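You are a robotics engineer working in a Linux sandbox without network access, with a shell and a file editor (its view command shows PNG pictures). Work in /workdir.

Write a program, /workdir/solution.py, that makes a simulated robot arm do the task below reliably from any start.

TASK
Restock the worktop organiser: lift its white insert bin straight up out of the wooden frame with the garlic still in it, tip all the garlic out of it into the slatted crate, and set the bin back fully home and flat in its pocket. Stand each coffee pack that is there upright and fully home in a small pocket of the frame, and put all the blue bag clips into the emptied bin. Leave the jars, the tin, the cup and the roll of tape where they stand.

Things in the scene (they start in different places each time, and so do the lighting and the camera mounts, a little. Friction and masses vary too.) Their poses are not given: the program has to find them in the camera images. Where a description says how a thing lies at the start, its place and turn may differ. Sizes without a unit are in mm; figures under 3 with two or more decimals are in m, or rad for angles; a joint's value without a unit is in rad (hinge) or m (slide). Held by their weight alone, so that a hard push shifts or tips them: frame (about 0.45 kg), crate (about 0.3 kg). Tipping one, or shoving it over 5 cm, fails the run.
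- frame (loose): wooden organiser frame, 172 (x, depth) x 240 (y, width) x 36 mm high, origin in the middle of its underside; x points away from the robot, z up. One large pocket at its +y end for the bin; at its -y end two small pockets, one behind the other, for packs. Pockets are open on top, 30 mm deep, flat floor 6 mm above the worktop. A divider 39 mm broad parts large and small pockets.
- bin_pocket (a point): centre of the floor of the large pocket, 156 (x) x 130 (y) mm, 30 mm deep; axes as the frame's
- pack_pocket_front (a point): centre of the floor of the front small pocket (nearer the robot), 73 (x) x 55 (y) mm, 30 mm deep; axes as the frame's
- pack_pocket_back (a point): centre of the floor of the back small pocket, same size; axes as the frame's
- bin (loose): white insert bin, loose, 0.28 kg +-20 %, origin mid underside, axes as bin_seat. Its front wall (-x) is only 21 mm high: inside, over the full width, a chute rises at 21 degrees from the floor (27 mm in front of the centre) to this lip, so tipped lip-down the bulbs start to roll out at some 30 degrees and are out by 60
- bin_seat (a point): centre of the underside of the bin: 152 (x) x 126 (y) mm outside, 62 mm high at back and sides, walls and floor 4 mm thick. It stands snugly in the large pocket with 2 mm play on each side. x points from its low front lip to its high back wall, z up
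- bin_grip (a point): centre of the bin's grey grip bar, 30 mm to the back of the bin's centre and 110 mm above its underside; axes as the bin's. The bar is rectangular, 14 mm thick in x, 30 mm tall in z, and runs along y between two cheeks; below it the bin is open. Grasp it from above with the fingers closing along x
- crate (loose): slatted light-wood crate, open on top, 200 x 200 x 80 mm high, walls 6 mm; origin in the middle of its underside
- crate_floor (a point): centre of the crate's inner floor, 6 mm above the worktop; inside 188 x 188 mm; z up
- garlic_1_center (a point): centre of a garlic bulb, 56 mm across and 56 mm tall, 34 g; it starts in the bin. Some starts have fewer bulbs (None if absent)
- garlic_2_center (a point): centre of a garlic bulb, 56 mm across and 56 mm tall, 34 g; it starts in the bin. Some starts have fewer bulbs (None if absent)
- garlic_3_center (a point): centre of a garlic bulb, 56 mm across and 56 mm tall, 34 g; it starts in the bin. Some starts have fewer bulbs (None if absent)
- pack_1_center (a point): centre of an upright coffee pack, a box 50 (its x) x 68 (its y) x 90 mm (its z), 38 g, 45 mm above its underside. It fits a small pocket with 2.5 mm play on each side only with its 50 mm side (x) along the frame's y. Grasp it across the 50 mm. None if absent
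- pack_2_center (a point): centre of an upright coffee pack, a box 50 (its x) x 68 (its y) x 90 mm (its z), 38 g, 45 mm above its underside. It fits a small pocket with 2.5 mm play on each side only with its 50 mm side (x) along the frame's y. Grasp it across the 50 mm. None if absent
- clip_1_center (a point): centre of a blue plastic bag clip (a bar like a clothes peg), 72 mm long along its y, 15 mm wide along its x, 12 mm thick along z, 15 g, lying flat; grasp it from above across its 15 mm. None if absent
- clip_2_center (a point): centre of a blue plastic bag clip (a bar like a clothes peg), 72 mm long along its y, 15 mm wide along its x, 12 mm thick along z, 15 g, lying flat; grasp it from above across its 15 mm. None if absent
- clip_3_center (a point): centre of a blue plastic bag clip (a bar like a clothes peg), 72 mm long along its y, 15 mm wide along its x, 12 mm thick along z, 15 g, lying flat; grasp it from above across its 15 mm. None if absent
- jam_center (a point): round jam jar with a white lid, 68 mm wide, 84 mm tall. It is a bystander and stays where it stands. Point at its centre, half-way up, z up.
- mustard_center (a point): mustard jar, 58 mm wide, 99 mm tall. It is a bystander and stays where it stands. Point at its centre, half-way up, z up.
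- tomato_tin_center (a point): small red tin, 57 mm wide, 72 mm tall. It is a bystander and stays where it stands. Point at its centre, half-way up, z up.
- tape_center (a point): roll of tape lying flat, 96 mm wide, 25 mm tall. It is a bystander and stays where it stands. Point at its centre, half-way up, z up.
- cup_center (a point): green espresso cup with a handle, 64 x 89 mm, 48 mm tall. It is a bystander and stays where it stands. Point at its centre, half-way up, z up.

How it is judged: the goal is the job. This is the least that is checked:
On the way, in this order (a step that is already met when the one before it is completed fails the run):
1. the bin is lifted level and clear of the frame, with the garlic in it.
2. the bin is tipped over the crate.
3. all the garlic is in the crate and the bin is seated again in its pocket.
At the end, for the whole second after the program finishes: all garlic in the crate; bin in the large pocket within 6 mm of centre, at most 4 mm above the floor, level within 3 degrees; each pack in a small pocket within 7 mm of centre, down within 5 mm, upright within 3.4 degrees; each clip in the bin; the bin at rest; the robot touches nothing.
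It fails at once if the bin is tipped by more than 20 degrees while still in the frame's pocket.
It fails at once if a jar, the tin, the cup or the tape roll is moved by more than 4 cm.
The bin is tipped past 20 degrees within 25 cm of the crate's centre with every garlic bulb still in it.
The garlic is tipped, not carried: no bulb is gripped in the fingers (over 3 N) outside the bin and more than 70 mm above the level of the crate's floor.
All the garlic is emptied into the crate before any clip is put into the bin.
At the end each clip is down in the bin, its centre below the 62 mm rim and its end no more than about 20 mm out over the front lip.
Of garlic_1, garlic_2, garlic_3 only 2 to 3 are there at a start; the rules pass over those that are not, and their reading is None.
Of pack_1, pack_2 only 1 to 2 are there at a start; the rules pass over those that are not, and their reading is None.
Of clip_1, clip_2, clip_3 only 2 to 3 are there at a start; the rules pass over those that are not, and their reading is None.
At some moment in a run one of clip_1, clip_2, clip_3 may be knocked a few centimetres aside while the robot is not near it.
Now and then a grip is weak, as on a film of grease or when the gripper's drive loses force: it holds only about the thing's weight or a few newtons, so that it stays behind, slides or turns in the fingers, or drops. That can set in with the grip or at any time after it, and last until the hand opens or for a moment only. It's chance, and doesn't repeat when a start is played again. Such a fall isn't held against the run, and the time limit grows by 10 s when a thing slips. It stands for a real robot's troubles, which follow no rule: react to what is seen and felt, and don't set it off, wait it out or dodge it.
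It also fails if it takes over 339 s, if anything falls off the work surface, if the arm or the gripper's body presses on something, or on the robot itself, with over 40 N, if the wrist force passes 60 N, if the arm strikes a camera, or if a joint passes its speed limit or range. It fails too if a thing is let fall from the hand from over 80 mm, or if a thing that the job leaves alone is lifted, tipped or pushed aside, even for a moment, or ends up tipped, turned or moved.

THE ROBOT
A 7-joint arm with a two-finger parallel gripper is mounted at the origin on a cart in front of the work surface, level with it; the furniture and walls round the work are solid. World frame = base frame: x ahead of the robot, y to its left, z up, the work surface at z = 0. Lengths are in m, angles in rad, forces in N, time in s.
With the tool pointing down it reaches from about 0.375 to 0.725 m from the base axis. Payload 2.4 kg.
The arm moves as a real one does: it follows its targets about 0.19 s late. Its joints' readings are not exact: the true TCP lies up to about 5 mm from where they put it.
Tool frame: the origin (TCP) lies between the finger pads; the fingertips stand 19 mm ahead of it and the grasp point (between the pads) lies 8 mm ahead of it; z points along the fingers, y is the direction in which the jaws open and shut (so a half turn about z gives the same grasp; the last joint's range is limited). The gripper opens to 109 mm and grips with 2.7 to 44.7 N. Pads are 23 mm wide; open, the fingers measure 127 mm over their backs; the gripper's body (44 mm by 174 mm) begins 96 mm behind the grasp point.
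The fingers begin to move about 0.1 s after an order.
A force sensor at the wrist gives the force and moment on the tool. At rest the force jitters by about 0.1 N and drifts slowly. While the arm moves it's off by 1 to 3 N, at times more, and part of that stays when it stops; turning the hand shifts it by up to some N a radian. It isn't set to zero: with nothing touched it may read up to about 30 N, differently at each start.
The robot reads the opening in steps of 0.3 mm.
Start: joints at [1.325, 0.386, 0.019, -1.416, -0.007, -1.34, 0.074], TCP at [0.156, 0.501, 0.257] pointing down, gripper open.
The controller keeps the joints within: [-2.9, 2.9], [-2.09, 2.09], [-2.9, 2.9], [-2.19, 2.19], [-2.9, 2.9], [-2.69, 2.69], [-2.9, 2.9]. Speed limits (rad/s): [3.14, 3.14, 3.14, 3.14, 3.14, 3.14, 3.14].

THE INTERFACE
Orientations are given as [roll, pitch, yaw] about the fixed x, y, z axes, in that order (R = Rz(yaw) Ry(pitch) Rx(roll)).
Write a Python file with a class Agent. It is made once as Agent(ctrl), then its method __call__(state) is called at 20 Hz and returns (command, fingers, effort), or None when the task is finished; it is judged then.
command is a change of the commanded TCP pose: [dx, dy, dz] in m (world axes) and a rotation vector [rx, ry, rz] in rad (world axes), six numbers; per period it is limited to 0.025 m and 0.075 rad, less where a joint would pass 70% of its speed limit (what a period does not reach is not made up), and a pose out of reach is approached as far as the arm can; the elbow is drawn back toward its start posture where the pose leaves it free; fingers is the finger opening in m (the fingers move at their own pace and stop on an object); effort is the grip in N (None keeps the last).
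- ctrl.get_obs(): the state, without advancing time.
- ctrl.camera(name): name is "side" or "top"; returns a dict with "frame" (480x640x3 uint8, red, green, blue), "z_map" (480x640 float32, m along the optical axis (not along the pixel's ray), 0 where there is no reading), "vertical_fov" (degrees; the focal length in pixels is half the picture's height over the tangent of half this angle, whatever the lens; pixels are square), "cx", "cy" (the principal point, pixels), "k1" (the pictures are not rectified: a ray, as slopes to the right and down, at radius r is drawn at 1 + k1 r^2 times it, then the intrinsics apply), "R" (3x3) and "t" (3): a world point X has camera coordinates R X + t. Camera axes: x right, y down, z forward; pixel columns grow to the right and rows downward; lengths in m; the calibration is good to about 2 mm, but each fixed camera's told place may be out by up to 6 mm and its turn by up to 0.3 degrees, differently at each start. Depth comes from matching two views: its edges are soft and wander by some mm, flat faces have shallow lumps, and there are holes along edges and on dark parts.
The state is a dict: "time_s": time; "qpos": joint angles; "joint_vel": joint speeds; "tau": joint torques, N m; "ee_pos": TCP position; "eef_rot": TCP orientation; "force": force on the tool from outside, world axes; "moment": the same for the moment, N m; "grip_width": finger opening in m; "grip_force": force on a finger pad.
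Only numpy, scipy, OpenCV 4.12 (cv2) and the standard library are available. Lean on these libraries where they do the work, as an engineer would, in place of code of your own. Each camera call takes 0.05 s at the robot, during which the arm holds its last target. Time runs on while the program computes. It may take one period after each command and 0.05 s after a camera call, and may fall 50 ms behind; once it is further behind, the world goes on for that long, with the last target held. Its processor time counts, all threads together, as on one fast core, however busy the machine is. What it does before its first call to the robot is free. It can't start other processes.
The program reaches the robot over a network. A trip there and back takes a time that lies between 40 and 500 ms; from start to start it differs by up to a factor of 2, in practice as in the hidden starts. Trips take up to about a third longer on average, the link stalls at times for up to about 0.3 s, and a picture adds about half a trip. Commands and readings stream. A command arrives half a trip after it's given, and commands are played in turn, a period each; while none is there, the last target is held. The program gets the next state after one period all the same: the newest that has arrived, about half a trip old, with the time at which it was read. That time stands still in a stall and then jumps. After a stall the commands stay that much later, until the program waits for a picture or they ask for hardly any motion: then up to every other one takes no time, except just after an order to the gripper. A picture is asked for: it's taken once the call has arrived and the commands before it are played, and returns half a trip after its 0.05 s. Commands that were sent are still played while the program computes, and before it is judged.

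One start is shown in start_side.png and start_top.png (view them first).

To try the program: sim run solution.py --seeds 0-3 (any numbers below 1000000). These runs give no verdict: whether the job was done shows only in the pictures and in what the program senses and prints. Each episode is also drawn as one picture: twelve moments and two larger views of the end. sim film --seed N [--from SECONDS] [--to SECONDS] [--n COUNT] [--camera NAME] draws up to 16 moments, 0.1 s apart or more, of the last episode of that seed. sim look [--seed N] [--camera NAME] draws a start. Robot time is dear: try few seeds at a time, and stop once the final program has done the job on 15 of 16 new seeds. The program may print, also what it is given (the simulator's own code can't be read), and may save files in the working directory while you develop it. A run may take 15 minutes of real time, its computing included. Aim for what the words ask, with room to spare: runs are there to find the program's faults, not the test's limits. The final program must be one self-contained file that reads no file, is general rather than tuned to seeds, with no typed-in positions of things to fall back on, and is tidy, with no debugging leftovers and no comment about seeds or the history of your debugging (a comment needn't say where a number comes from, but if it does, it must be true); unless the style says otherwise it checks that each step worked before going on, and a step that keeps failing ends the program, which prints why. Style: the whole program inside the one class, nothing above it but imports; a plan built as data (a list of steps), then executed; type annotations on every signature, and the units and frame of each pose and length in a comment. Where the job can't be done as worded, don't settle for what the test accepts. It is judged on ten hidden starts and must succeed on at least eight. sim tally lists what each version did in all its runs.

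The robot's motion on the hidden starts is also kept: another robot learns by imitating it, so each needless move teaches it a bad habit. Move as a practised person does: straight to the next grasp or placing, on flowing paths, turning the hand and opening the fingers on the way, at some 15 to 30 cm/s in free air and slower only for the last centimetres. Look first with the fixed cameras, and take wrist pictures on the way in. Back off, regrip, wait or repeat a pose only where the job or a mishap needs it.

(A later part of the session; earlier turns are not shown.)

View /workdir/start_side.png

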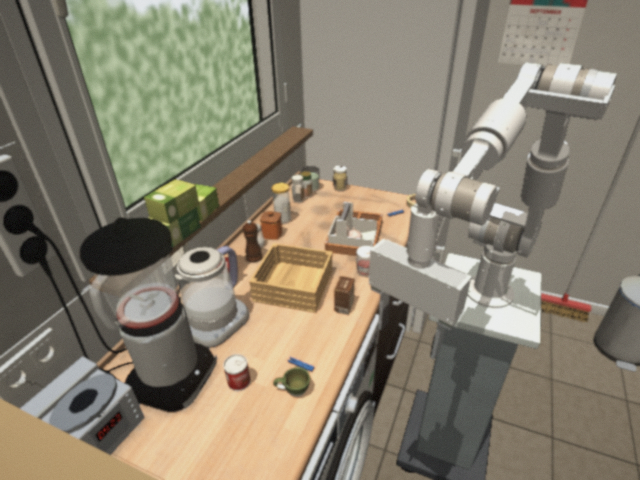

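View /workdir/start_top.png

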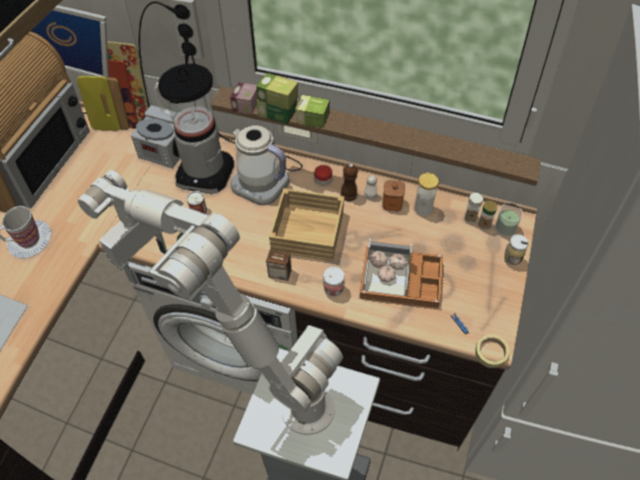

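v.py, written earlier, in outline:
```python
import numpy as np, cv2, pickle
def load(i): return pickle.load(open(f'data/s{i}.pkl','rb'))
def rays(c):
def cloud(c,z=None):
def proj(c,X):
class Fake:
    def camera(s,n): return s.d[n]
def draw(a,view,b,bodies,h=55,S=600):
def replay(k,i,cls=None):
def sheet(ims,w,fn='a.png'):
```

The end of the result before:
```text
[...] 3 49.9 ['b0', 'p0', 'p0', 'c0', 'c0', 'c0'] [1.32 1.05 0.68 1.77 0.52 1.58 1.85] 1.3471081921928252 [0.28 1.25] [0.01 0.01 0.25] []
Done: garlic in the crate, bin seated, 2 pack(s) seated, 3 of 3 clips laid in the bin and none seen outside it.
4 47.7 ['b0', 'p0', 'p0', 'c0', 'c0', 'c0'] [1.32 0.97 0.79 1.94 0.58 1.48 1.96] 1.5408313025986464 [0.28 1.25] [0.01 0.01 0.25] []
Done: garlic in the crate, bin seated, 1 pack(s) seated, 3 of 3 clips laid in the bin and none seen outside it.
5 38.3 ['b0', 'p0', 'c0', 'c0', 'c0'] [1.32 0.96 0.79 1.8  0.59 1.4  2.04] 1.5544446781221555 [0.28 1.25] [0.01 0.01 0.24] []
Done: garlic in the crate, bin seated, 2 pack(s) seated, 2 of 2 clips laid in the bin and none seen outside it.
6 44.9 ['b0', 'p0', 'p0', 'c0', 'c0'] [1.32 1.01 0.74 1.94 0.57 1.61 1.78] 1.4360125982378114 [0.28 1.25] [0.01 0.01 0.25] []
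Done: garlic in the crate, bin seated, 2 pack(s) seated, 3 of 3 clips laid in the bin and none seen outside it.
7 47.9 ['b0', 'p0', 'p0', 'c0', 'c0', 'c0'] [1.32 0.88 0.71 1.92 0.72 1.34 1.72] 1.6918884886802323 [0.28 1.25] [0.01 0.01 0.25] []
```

```bash
cd /workdir && cat > each.sh <<'EOF'
# one file per seed, so that the tally reports force and fall per seed
for s in "$@"; do (cat dbg.py; echo "# run $s") > dbg_$s.py; (sim run dbg_$s.py --seeds $s > out_$s.txt 2>&1) & done; wait
for s in "$@"; do sed 's/\[ */[/g; s/  */ /g; s/-0\. /0 /g' out_$s.txt; rm dbg_$s.py; done
sim tally | tail -n $(($#+1))
EOF
sh each.sh 1 4 6
```

```text
seed 1: ran (43.53 s, 0.85 s of it while the program computed)
 peaks (forces smoothed over 0.04 s; joint_speed as a share of its limit): {'wrist_N': 16.66, 'joint_speed': 0.47}
 printed:
 survey 0.28 frame[515.4 -96.2 0. ][0. 0. 10.2]s0.71 crate[548.7 196.1 0 ][0. 0. -2.3]s0.54 pack[400.2 415.9 45. ][0. 0. 101.9]s0.70 2 clips
 look 4.1 frame[519.1 -98.2 0. ][0. 0. 10.3]s0.72 bin*[1.2 47. 6. ][0 0 0.3]s0.70 pack[403.6 413.9 45. ][0. 0. 100.6]s0.74 clips 2 err [-1.2 -2.4 -0.6] dgrip 
 close 5.8 bin*[1.2 47. 6. ][0 0 0.3]s0.70 w 13.8 g 40.0 [0.2 -0.3 2.8] tilt 0.00
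 look 9.6 frame[521.4 -99.2 0. ][0. 0. 10.4]s0.77 bin[592.5 142. 135.5][0.7 -62.9 -53.3]s0.64 pack[405.2 413.5 45. ][0. 0. 100.7]s0.73 clips 2 err [0.6 -1.7 -0.3] dgrip [-1. -0.9 -0.8] [47.3 54.4]
 look 12.7 frame[521.1 -98. 0. ][0 0. 10.5]s0.62 bin*[1.3 45.1 75.6][0.2 0. 0.1]s0.72 pack[405.3 414.7 45. ][0. 0. 100.7]s0.76 clips 2 err [1.1 -1.7 -0.6] dgrip [-0.5 0.3 0.1] [48.8 56.1]
 insert bin True track [0.1 -0.1] w 13.8 F [0.9 0.7 1.8]
 close 19.0 pack[405.3 414.7 45. ][0. 0. 100.7]s0.76 w 49.7 g 19.9 [-0.7 -0.8 8.5] tilt 0.00
 look 23.2 frame[520.5 -98.4 0. ][0 0. 10.5]s0.57 bin*[0.3 46.5 6.4][0.1 -0.1 -0.1]s0.76 pack*[-41.7 -82.7 120.5][-0.2 0. 90.4]s0.75 clips 2 err [-0.1 -1. -0.5] dgrip [-0.4 -0.5 0.2] [50. 57.5]
 insert pack True track [0.1 0 ] w 49.7 F [1.2 1.5 0.7]
 close 28.9 clip[442.2 -291.9 6. ][0. 0. 103.]s0.00 w 14.8 g 20.0 [0.4 -0.3 1. ] tilt 0.00
 weak 28.9333 clip 3.6313506960868835
 close 36.8 clip[368.5 -354.8 6. ][0. 0. 37.6]s0.00 w 14.8 g 20.0 [-0.1 -0.4 0. ] tilt 0.00
 look 42.0 frame[520.4 -98.2 0. ][0. 0. 10.4]s0.69 bin*[0.3 46.5 6.4][0.1 -0.1 -0.1]s0.70 pack*[-41.5 -84.5 51. ][0. 0. 90.]s0.77 clips 0 err [0.3 -0.7 -0.7] dgrip 
 Done: garlic in the crate, bin seated, 1 pack(s) seated, 2 of 2 clips laid in the bin and none seen outside it.
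 log 52522
seed 1 drawn, picture: /workdir/pics/film_30_1.png
1 run
seed 4: ran (62.71 s, 1.23 s of it while the program computed)
 peaks (forces smoothed over 0.04 s; joint_speed as a share of its limit): {'wrist_N': 10.86, 'joint_speed': 0.51}
 printed:
 survey 0.33 frame[616. 184.9 0. ][0. 0. -9.7]s0.78 crate[552.1 -146.4 0 ][0. 0 -7.]s0.74 pack[442.6 -406.3 45. ][0. 0. 94.6]s0.82 pack[448.4 258.8 45. ][0 0. 29.2]s0.74 3 clips
 look 3.9 frame[618.7 184.8 0. ][0. 0. -9.6]s0.80 bin*[0 46.1 6. ][0 0 0.5]s0.75 pack[445.5 -406.7 45. ][0. 0. 94.6]s0.83 pack[450.9 259.4 45. ][0 0. 31.8]s0.73 clips 3 err [-0.4 -2.4 -1.2] dgrip 
 close 5.7 bin*[0 46.1 6. ][0 0 0.5]s0.75 w 13.8 g 40.0 [-0.4 -0.8 1.1] tilt 0.00
 look 10.5 frame[618.5 182.8 0. ][0. 0. -9.3]s0.75 bin[557.1 -214. 136.4][1. -63. -88.2]s0.79 pack[446.2 -410.1 45. ][0. 0. 94.8]s0.84 pack[450.8 257.8 45. ][0 0. 32.]s0.76 clips 3 err [-2.2 -2.4 -0.1] dgrip [-0.8 -0.4 -1. ] [51.6 59.3]
 look 14.6 frame[618.2 183.3 0. ][0 0. -9.1]s0.80 bin*[0.2 46.2 74.9][0.1 -0.1 0.3]s0.76 pack[446.3 -409.7 45. ][0. 0. 94.8]s0.82 pack[451.3 258.2 45. ][0 0. 31.7]s0.74 clips 3 err [-0.4 -2.5 -1. ] dgrip [0.1 -0.2 0.4] [48.3 55.5]
 insert bin True track [0. 0.] w 13.8 F [1.5 1.4 1. ]
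 close 21.6 pack[446.3 -409.7 45. ][0. 0. 94.8]s0.82 w 49.5 g 20.0 [0.1 0.8 5.3] tilt 0.00
 look 25.2 frame[618. 183.5 0. ][0 0. -9.1]s0.78 bin*[-0.1 47.6 6.5][0. 0 -0.3]s0.71 pack*[43.7 -84.6 121.1][-0.2 -0.1 89.9]s0.67 pack[451. 259.4 45. ][0 0. 30.8]s0.83 clips 3 err [-0.7 -2.5 -1.1] dgrip [1.7 0 0.1] [47.1 54.1]
 insert pack True track [0. 0.2] w 49.5 F [1.3 0.9 1.3]
 close 30.8 pack[451. 259.4 45. ][0 0. 30.8]s0.83 w 49.7 g 19.9 [0.1 0.8 6.5] tilt 0.00
 look 33.3 frame[618. 184.1 0. ][0. 0. -9.1]s0.81 bin*[-0.1 47.6 6.5][0. 0 -0.3]s0.78 pack*[41.5 -84.5 51. ][0. 0. 90.]s0.71 pack*[-39.9 -85.3 121.2][-0.2 -0.1 91.7]s0.66 clips 3 err [-0.3 -2.3 -0.9] dgrip [0.9 0.3 0. ] [37.7 43.4]
 insert pack True track [0.1 -0.1] w 49.7 F [0.8 0.8 1.3]
 close 39.6 clip[405.3 146.5 6. ][0. 0. 64.4]s0.00 w 14.8 g 20.0 [0.6 0.2 1.3] tilt 0.00
 close 46.3 clip[398. 430. 6.][0. 0. 35.]s0.00 w 14.8 g 20.0 [0.3 1.5 1.4] tilt 0.00
 49.0 s: 'grasp a clip' failed: no loose clip is in sight
 look 51.0 frame[618. 184.3 0. ][0. 0. -9.1]s0.87 bin*[-0.1 47.6 6.5][0. 0 -0.3]s0.75 pack*[41.5 -84.5 51. ][0. 0. 90.]s0.79 pack*[-41.5 -84.5 51. ][0. 0. 90.]s0.74 clips 1 err [0.7 -2.4 -1.1] dgrip 
 close 55.5 clip[432.3 -275.1 6. ][0. 0. 43.1]s0.00 w 14.8 g 20.0 [1.1 0.2 1. ] tilt 0.00
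 look 61.2 frame[617.9 184.5 0. ][0. 0. -9.1]s0.84 bin*[-0.1 47.6 6.5][0. 0 -0.3]s0.75 pack*[41.5 -84.5 51. ][0. 0. 90.]s0.80 pack*[-41.5 -84.5 51. ][0. 0. 90.]s0.73 clips 0 err [0.6 -2.4 -1.3] dgrip 
 Done: garlic in the crate, bin seated, 2 pack(s) seated, 3 of 3 clips laid in the bin and none seen outside it.
 log 62270
seed 4 drawn, picture: /workdir/pics/film_29_4.png
1 run
seed 6: ran (58.55 s, 1.17 s of it while the program computed)
 peaks (forces smoothed over 0.04 s; joint_speed as a share of its limit): {'wrist_N': 8.69, 'joint_speed': 0.47}
 printed:
 survey 0.31 frame[595.6 137.3 0. ][0 0. -2.8]s0.69 crate[597.2 -228.5 0 ][0. 0. -3.8]s0.69 pack[460.3 370. 45. ][0. 0. 83.6]s0.84 pack[511.4 -454.4 45. ][0 0. 146.1]s0.84 2 clips
 look 4.3 frame[597. 137.6 0. ][0 0. -2.8]s0.73 bin*[-0.1 46.9 6. ][0. 0 -0.3]s0.73 pack[461.5 370. 45. ][0. 0. 84.3]s0.86 pack[512.7 -454.2 45. ][0. 0. 146.4]s0.83 clips 2 err [0.4 -2.1 0.2] dgrip 
 close 6.0 bin*[-0.1 46.9 6. ][0. 0 -0.3]s0.73 w 13.8 g 40.0 [-0.2 -0.3 1.8] tilt 0.00
 look 11.1 frame[596.2 137.4 0. ][0 0 -2.8]s0.67 bin[593.2 -296. 134.6][0.2 -62.9 -93.5]s0.84 pack[460.4 369.3 45. ][0. 0. 83.8]s0.85 pack[511.8 -454.5 45. ][0. 0. 144.6]s0.83 clips 2 err [-1.1 -1.2 -0.2] dgrip [-0.7 -0.6 -0.6] [52.3 60.1]
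 look 15.7 frame[596.2 137.6 0. ][0 0 -2.8]s0.74 bin*[-0.1 46.4 75.7][0. -0.1 0.2]s0.75 pack[460.6 369.9 45. ][0. 0. 84.3]s0.84 pack[512.2 -454.5 45. ][0. 0. 145.6]s0.84 clips 2 err [0. -1.2 0.5] dgrip [-0.2 0. 0.1] [46.4 53.3]
 insert bin True track [0.1 0. ] w 13.8 F [1. 1.7 0.9]
 close 21.9 pack[460.6 369.9 45. ][0. 0. 84.3]s0.84 w 49.7 g 19.8 [0.3 1.1 4. ] tilt 0.00
 look 25.5 frame[596.5 137.8 0. ][0 0. -2.9]s0.72 bin*[-0.3 47.3 6.5][0. 0 0.]s0.75 pack*[42.9 -85.1 120.8][-0.2 0.1 90. ]s0.76 pack[512.6 -454.5 45. ][0. 0. 146.]s0.81 clips 2 err [0.2 -1.4 0.4] dgrip [1.1 0.2 0.2] [44.1 50.7]
 insert pack True track [0.1 -0.1] w 49.7 F [1.6 1.1 1.1]
 close 32.8 pack[512.6 -454.5 45. ][0. 0. 146.]s0.81 w 49.7 g 19.9 [0.1 -0.8 0.8] tilt 0.00
 look 37.2 frame[596.6 137.8 0. ][0 0. -2.9]s0.75 bin*[-0.3 47.3 6.5][0. 0 0.]s0.76 pack*[41.5 -84.5 51. ][0. 0. 90.]s0.88 pack*[-41.1 -84.8 121.1][-0.1 0.1 88.7]s0.68 clips 2 err [0.3 -1.2 0.4] dgrip [0.3 0.1 0. ] [42.1 48.4]
 insert pack True track [0.2 0 ] w 49.7 F [1.2 1. 0.8]
 close 43.8 clip[359.8 343.5 6. ][0. 0. 132.7]s0.00 w 14.8 g 20.0 [-0.1 -0.4 1.3] tilt 0.00
 close 51.3 clip[395.6 -313.4 6. ][0. 0. 45.9]s0.00 w 14.8 g 20.0 [0. 0.6 0.1] tilt 0.00
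 look 57.0 frame[596.4 137.7 0. ][0 0. -2.9]s0.76 bin*[-0.3 47.3 6.5][0. 0 0.]s0.74 pack*[41.5 -84.5 51. ][0. 0. 90.]s0.79 pack*[-41.5 -84.5 51. ][0. 0. 90.]s0.69 clips 0 err [0.6 -1.5 0.4] dgrip 
 Done: garlic in the crate, bin seated, 2 pack(s) seated, 2 of 2 clips laid in the bin and none seen outside it.
 log 85740
seed 6 drawn, picture: /workdir/pics/film_28_6.png
1 run
version 10, dbg_1.py: 1 runs, on seeds 1; peak wrist force 17 N, highest fall 78 mm, largest shift of a thing to be left alone 0 mm
version 11, dbg_6.py: 1 runs, on seeds 6; peak wrist force 9 N, highest fall 64 mm, largest shift of a thing to be left alone 0 mm
version 12, dbg_4.py: 1 runs, on seeds 4; peak wrist force 11 N, highest fall 50 mm, largest shift of a thing to be left alone 0 mm
The program as it stands hasn't run.
```

View /workdir/pics/film_30_1.png

```bash
cd /workdir && sim film --seed 1 --from 7.6 --to 10.0 --n 16 --camera side; python3 -c "
from v import *
trace(52522,28.5,33,3)"
```

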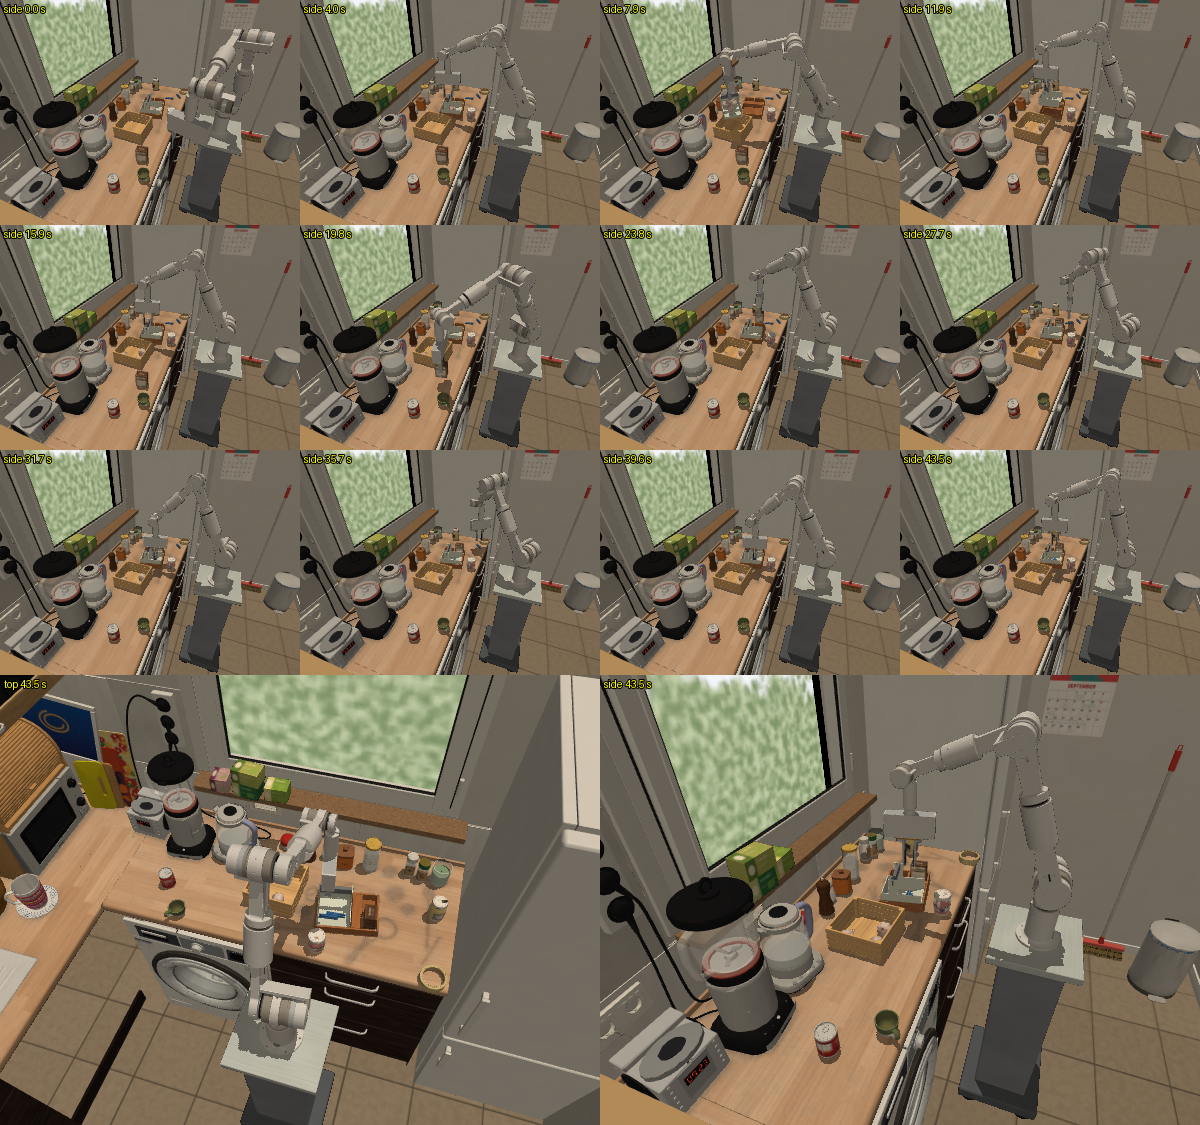

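```text
picture: /workdir/pics/part_3_1.png
28.52 [ 442.8 -290.9   25.2] [ 442.6 -291.    24.5] [-0.3 -0.3  0.5] [ 0.06  0.05 -0.05] 37.5 0.0 0.0 20
28.68 [ 442.9 -290.9   24.8] [ 442.6 -291.    24.5] [-0.6  0.4 -0.2] [ 0.04  0.02 -0.05] 17.3 0.1 0.0 20
28.81 [ 442.8 -290.9   24.8] [ 442.6 -291.    24.5] [-0.3 -0.1  0.8] [ 0.08  0.03 -0.05] 14.8 20.0 0.0 20
28.98 [ 442.8 -290.9   24.6] [ 442.6 -291.    29. ] [-0.2  0.2  0. ] [ 0.05  0.03 -0.04] 15.0 2.1 0.0 20
29.13 [ 442.8 -290.9   24.6] [ 442.7 -290.9   53.9] [-0.2  0.3  0.1] [ 0.08  0.04 -0.05] 15.0 1.9 0.0 20
29.28 [ 440.5 -289.8   26. ] [ 442.7 -290.9   94.5] [-0.9  0.2 -1.3] [ 0.06  0.04 -0.05] 15.0 1.9 0.0 20
29.43 [ 440.2 -289.8   44. ] [ 443.4 -287.   130.9] [-0.9  1.1 -0.4] [ 0.06  0.04 -0.05] 14.8 20.0 0.0 20
29.58 [ 441.7 -290.7   80.5] [ 446.7 -268.7  146.2] [ 1.3 -0.5 -1.3] [ 0.05  0.04 -0.06] 14.8 20.0 0.0 20
29.73 [ 442.3 -288.6  116.5] [ 451.8 -240.6  147.1] [-0.3  0.9  0.3] [ 0.01  0.05 -0.05] 14.8 20.0 0.0 20
29.88 [ 444.7 -275.   138.2] [ 457.2 -211.7  147.1] [-0.  -0.3  0.4] [ 0.02  0.08 -0.06] 14.8 20.0 0.0 20
30.03 [ 450.6 -250.9  145.2] [ 462.6 -182.8  147.1] [ 0.8  0.3 -0.3] [ 0.02  0.04 -0.06] 14.8 20.0 0.0 20
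30.19 [ 456.  -221.2  146.5] [ 468.  -154.   147.1] [-1.9  0.7 -1. ] [ 0.03  0.03 -0.04] 14.8 20.0 0.0 20
30.32 [ 460.9 -195.6  146.7] [ 473.4 -125.1  147.1] [ 1.3 -0.  -0.1] [ 0.02  0.03 -0.04] 14.8 20.0 0.0 20
30.48 [ 466.7 -165.1  146.8] [478.8 -96.2 147.1] [1.1 0.1 0.3] [ 0.01  0.02 -0.03] 14.8 20.0 0.0 20
30.63 [ 472.2 -136.2  146.8] [483.7 -70.  143.1] [ 1.  -0.7  0.9] [-0.    0.01  0.01] 14.8 20.0 0.0 20
30.78 [ 477.8 -107.4  146.7] [486.1 -57.6 120.5] [-2.2 -1.   1.3] [-0.01 -0.    0.01] 14.8 20.0 0.0 20
30.93 [483.3 -79.4 144.1] [486.4 -56.5  91.1] [ 0.9 -0.7 -0.3] [-0.01 -0.01  0.04] 14.8 20.0 0.0 20
31.06 [486.7 -64.2 132.1] [486.5 -56.5  71.3] [0.1 1.1 0.1] [ 0.02 -0.02  0.05] 14.8 20.0 0.0 20
31.23 [488.  -56.5 103.6] [486.5 -56.4  59.1] [0.4 1.  0.5] [-0.   -0.01  0.05] 14.8 20.0 0.0 20
31.39 [488.  -55.3  79.3] [486.6 -56.3  56. ] [-0.2  0.9  0.7] [-0.01 -0.03  0.06] 14.8 20.0 0.0 20
31.54 [487.6 -55.7  64.8] [486.6 -56.3  56. ] [ 0.8  0.7 -0.6] [-0.01 -0.02  0.06] 14.8 20.0 0.0 20
31.68 [487.1 -56.2  58.6] [486.6 -56.3  56. ] [ 0.2  0.4 -0.8] [-0.02 -0.02  0.06] 14.8 20.0 0.028 20
31.83 [486.6 -56.3  56.7] [486.6 -56.3  56. ] [0.2 0.8 0.3] [-0.01 -0.02  0.06] 16.3 0.0 0.028 20
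31.98 [485.2 -56.3  55.7] [486.6 -56.3  60.5] [ 0.4  0.8 -0. ] [-0.02 -0.02  0.07] 27.3 0.0 0.028 20
32.13 [485.4 -56.4  55.9] [486.6 -56.3  85.4] [ 0.3  0.3 -0.1] [-0.02 -0.02  0.06] 28.1 0.0 0.028 20
32.27 [486.2 -56.2  58. ] [486.6 -56.2 126. ] [ 0.5  0.1 -0.6] [-0.01 -0.07  0.05] 28.1 0.0 0.028 20
32.43 [485.9 -56.7  77.7] [485.5 -59.  162.5] [-0.3  1.5 -2. ] [-0.02 -0.02  0.07] 28.1 0.0 0.028 20
32.58 [486.9 -57.4 112.5] [480.3 -72.6 177.9] [ 0.6  0.2 -1. ] [-0.02 -0.03  0.06] 28.1 0.0 0.038 20
32.74 [486.7 -58.7 150.2] [472.3 -93.6 179. ] [0.5 0.6 1.1] [ 0.06 -0.03  0.05] 28.1 0.0 0.038 20
32.89 [482.4 -69.4 170.5] [ 464.1 -115.   179. ] [0.7 1.9 1.5] [ 0.   -0.01  0.04] 37.0 0.0 0.038 20
```

View /workdir/pics/part_3_1.png

```bash
cd /workdir && cat ik.py; python3 -c "
from v import *
trace(52522,7.4,10,2);trace(52522,18.3,19.6,2)"
```

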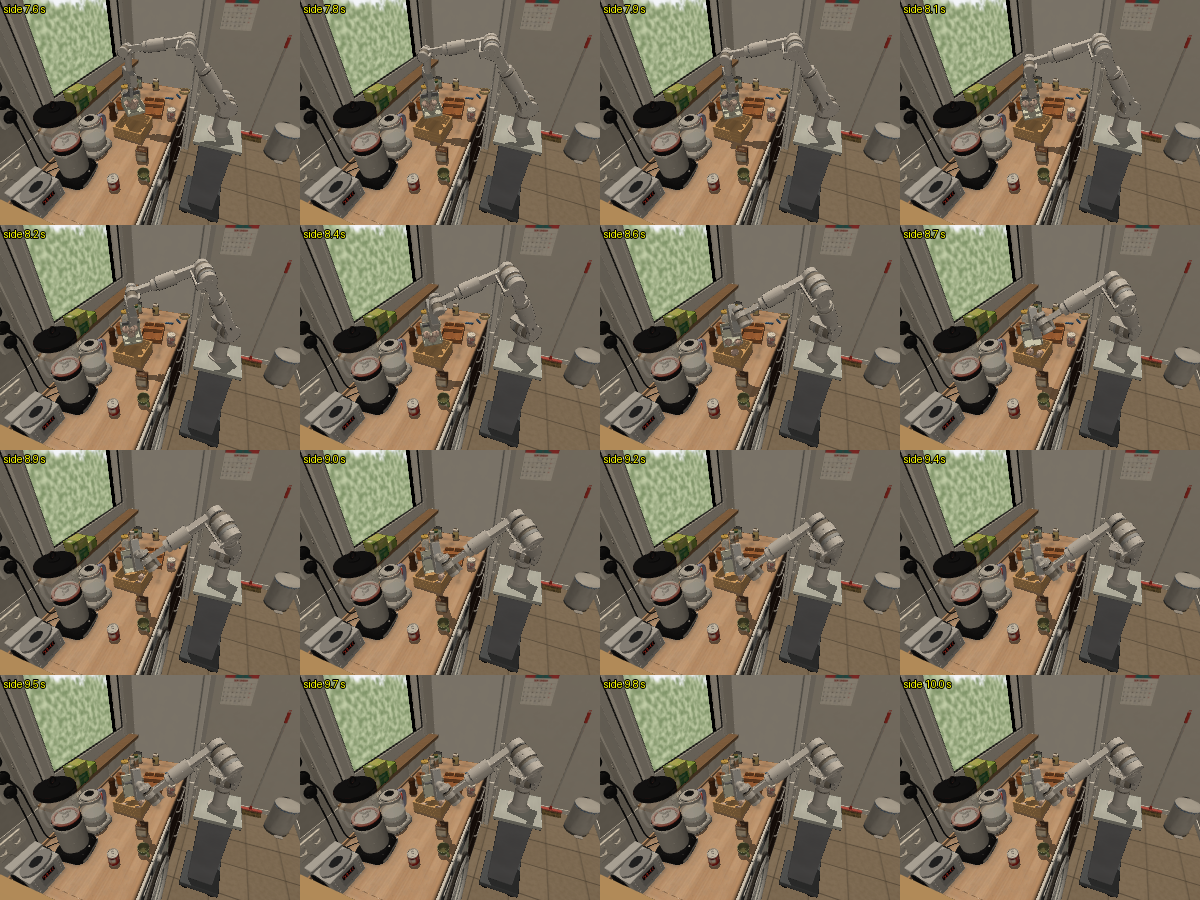

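```text
import numpy as np,pickle
from scipy.spatial.transform import Rotation as Ro
np.set_printoptions(precision=2,suppress=True,linewidth=170)
L=np.array([[0,.0637,0],[0,0,.4676],[0,-.0632,0],[0,0,.356],[0,-.0361,0],[0,0,.3195],[0,0,0]]);sg=[1,1,1,-1,1,-1,1]
q0=np.array([1.325,0.386,0.019,-1.416,-0.007,-1.34,0.074])
def fk(q):
    p=np.array([0,0,.2257]);R=np.eye(3);ax=[];ps=[]
    for j in range(7):
        c,s=np.cos(q[j]*sg[j]),np.sin(q[j]*sg[j])
        ax.append(R[:,2-j%2]*sg[j]);ps.append(p)
        R=R@(np.array([[c,-s,0],[s,c,0],[0,0,1]]) if j%2==0 else np.array([[c,0,s],[0,1,0],[-s,0,c]]));p=p+R@L[j]
    ax=np.array(ax);return p,R@np.diag([-1,-1,1]),np.r_[np.cross(ax,p-np.array(ps)).T,ax.T]
def step(q,p,R,k):
    for i in range(3):
        a,B,J=fk(q);e=np.r_[p-a,Ro.from_matrix(R@B.T).as_rotvec()]
        Ji=J.T@np.linalg.inv(J@J.T+1e-4*np.eye(6));q=q+Ji@e+(i==0)*k*(np.eye(7)-Ji@J)@(q0-q)
    return q
if __name__=='__main__':
    log,pics=pickle.load(open('data/probe_5190.pkl','rb'))
    for k in(.02,.05,.1,.2,.5):
        q=q0;Q=[]
        for l in log: q=step(q,l[1],l[2],k);Q.append(q)
        Q=np.array(Q);T=np.array([l[0]['qpos'] for l in log]);print(k,[np.round(abs(Q[:200]-T[d:200+d]).mean(),4) for d in(5,6,7,8)])
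    for c in([.6,.15],[.62,.1],[.55,.2],[.55,-.18],[.6,-.3]):
      for az in(-110,-90,-70,-45,0,45,70,90,110):
        a=np.radians(az);q=q0;p0,R0,_=fk(q0);Q=[]
        for u in np.linspace(0,1,40): q=step(q,p0+(np.r_[c,.22]-p0)*u,Ro.from_euler('xyz',[np.pi,0,1.27+(a+.3)*u]).as_matrix(),.1)
        for i,t in enumerate(np.r_[np.zeros(15),np.linspace(0,1.08,30)]):
            B=Ro.from_euler('z',a)*Ro.from_euler('y',-t)
            p=np.r_[c,.075]+.03*np.array([np.cos(a),np.sin(a),0])+B.apply([.106,0,.095])
            q=step(q,p,(B*Ro.from_euler('xyz',[np.pi,0,np.pi/2])).as_matrix(),.1)
            if i>14:Q.append(q)
        Q=np.array(Q);print(c,az,q,'min q6 %.2f'%abs(Q[:,5]).min(),'rate %.2f'%(abs(np.diff(Q,axis=0)).max()*20))
7.45 [604.6  63.  219.8] [619.7 107.5 221.4] [ 0.8  0.2 -1.8] [-0.01 -0.05 -0.04] 13.8 40.0 0.0 40
7.54 [612.2  77.  220.3] [615.3 114.2 223.2] [-0.9 -0.1 -3.3] [ 0.02 -0.06 -0.03] 13.8 40.0 0.0 40
7.63 [616.7  89.6 220.8] [610.4 120.6 225. ] [-0.4  0.  -3.7] [ 0.08 -0.   -0.07] 13.8 40.0 0.0 40
7.74 [619.4 101.3 221.7] [605.2 127.3 226.1] [ 1. -1. -2.] [ 0.09 -0.15 -0.04] 13.8 40.0 0.0 40
7.83 [616.4 109.5 221.5] [599.6 134.6 225.9] [-1.   1.1 -2.8] [ 0.21  0.08 -0.04] 13.8 40.0 0.0 40
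7.93 [611.5 116.8 222.8] [593.7 142.4 224.7] [ 0.1 -0.7 -2.8] [ 0.28  0.15 -0.05] 13.8 40.0 0.0 40
8.04 [606.1 124.5 224. ] [587.6 150.3 223.1] [-1.3  0.3 -4.1] [ 0.36  0.27 -0.06] 13.8 40.0 0.0 40
8.12 [601.7 130.5 224.1] [581.3 158.5 221.3] [ 0.7  0.1 -3.4] [ 0.45  0.32 -0.05] 13.8 40.0 0.0 40
8.24 [594.8 139.5 224.6] [574.8 167.  219.4] [-1.2  0.5 -3.7] [ 0.54  0.43 -0.07] 13.8 40.0 0.0 40
8.34 [588.8 147.8 224. ] [568.3 175.5 217.5] [-0.4 -0.7 -3.7] [ 0.63  0.46 -0.05] 13.8 40.0 0.0 40
8.43 [583.3 156.  222.1] [561.7 184.1 215.6] [-0.8  0.9 -3.4] [ 0.79  0.68 -0.09] 13.8 40.0 0.0 40
8.54 [576.8 166.3 219.8] [555.1 192.6 213.6] [-0.8  0.9 -3.7] [ 0.74  0.56 -0.07] 13.8 40.0 0.0 40
8.64 [570.  175.8 217.6] [549.4 200.  211.9] [-1.2  0.4 -2.8] [ 0.78  0.61 -0.06] 13.8 40.0 0.0 40
8.74 [563.8 185.  215.2] [545.9 204.6 210.8] [-0.3 -0.2 -3.2] [ 0.86  0.64 -0.04] 13.8 40.0 0.0 40
8.83 [557.7 192.7 213. ] [544.7 206.2 210.3] [-0.1 -0.1 -2.4] [ 0.92  0.68 -0.06] 13.8 40.0 0.0 40
8.94 [551.3 201.6 210.5] [544.6 206.3 210.2] [-1.7  0.9 -3.7] [ 1.    0.75 -0.05] 13.8 40.0 0.0 40
9.02 [547.9 206.3 209.2] [544.6 206.3 210.2] [-1.1  0.  -3.6] [ 1.03  0.77 -0.06] 13.8 40.0 0.0 40
9.14 [545.  209.9 208.9] [544.6 206.3 210.2] [-0.8  1.2 -2.2] [ 1.06  0.78 -0.03] 13.8 40.0 0.0 40
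9.72 [544.8 206.2 210.4] [545.1 205.6 210.4] [-0.3  0.6 -2.4] [ 1.05  0.77 -0.04] 13.8 40.0 0.0 40
9.82 [544.7 206.3 210.3] [548.3 201.3 211.3] [-0.8  0.7 -2.2] [ 1.04  0.75 -0.04] 13.8 40.0 0.0 40
9.93 [544.7 206.3 209.8] [555.2 191.9 213.4] [-0.5  0.9 -2.4] [ 1.03  0.76 -0.04] 13.8 40.0 0.0 40
18.30 [402.7 417.3  89.7] [403.2 415.   72.6] [-0.1  0.8 -0.2] [ 0.06  0.04 -0.04] 74.0 0.0 0.074 15
18.39 [402.7 416.6  81.5] [403.2 415.   72.6] [ 0.4  0.1 -0.3] [ 0.06  0.04 -0.05] 74.0 0.0 0.0 20
18.48 [403.  416.   76.6] [403.2 415.   72.6] [-0.9  0.1  0.2] [ 0.06  0.04 -0.05] 74.0 0.0 0.0 20
18.59 [403.2 415.6  74.2] [403.2 415.   72.6] [-0.6  0.4 -0.3] [ 0.06  0.05 -0.05] 74.0 0.0 0.0 20
18.69 [403.5 415.3  73.4] [403.2 415.   72.6] [ 0.  -0.1  0.1] [ 0.06  0.04 -0.05] 69.9 0.0 0.0 20
18.79 [403.4 415.   72.8] [403.2 415.   72.6] [-0.5  0.1 -0. ] [ 0.06  0.04 -0.04] 56.9 0.0 0.0 20
18.88 [403.4 415.   72.6] [403.2 415.   72.6] [-0.5 -0.1  3.3] [ 0.13  0.11 -0.05] 49.7 19.9 0.0 20
19.00 [403.4 415.   72.5] [403.2 415.   72.7] [-0.8 -0.   8.3] [ 0.24  0.2  -0.07] 49.7 19.9 0.0 20
19.09 [403.4 415.   72.5] [403.2 415.   77.1] [-0.8 -0.3  7.9] [ 0.24  0.18 -0.06] 49.7 19.9 0.0 20
19.18 [403.4 415.   72.5] [403.2 415.   91.1] [-1.  -0.4  7.9] [ 0.23  0.18 -0.06] 49.7 19.9 0.0 20
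19.28 [403.4 415.   72.5] [403.2 415.1 114.7] [-0.8 -0.2  6.3] [ 0.21  0.15 -0.06] 49.7 19.9 0.0 20
19.39 [403.1 414.8  73.2] [403.3 415.1 142.6] [ 0.6 -0.4 -1.5] [ 0.13 -0.01 -0.06] 49.7 19.9 0.0 20
19.48 [401.  412.3  79.7] [403.3 415.1 170.6] [-1.1 -0.8 -1.7] [ 0.06  0.05 -0.04] 49.7 19.9 0.0 20
19.59 [402.2 413.3  98.4] [403.4 414.5 197.9] [-1.  -0.5 -1.1] [ 0.06  0.05 -0.04] 49.7 19.9 0.0 20
```

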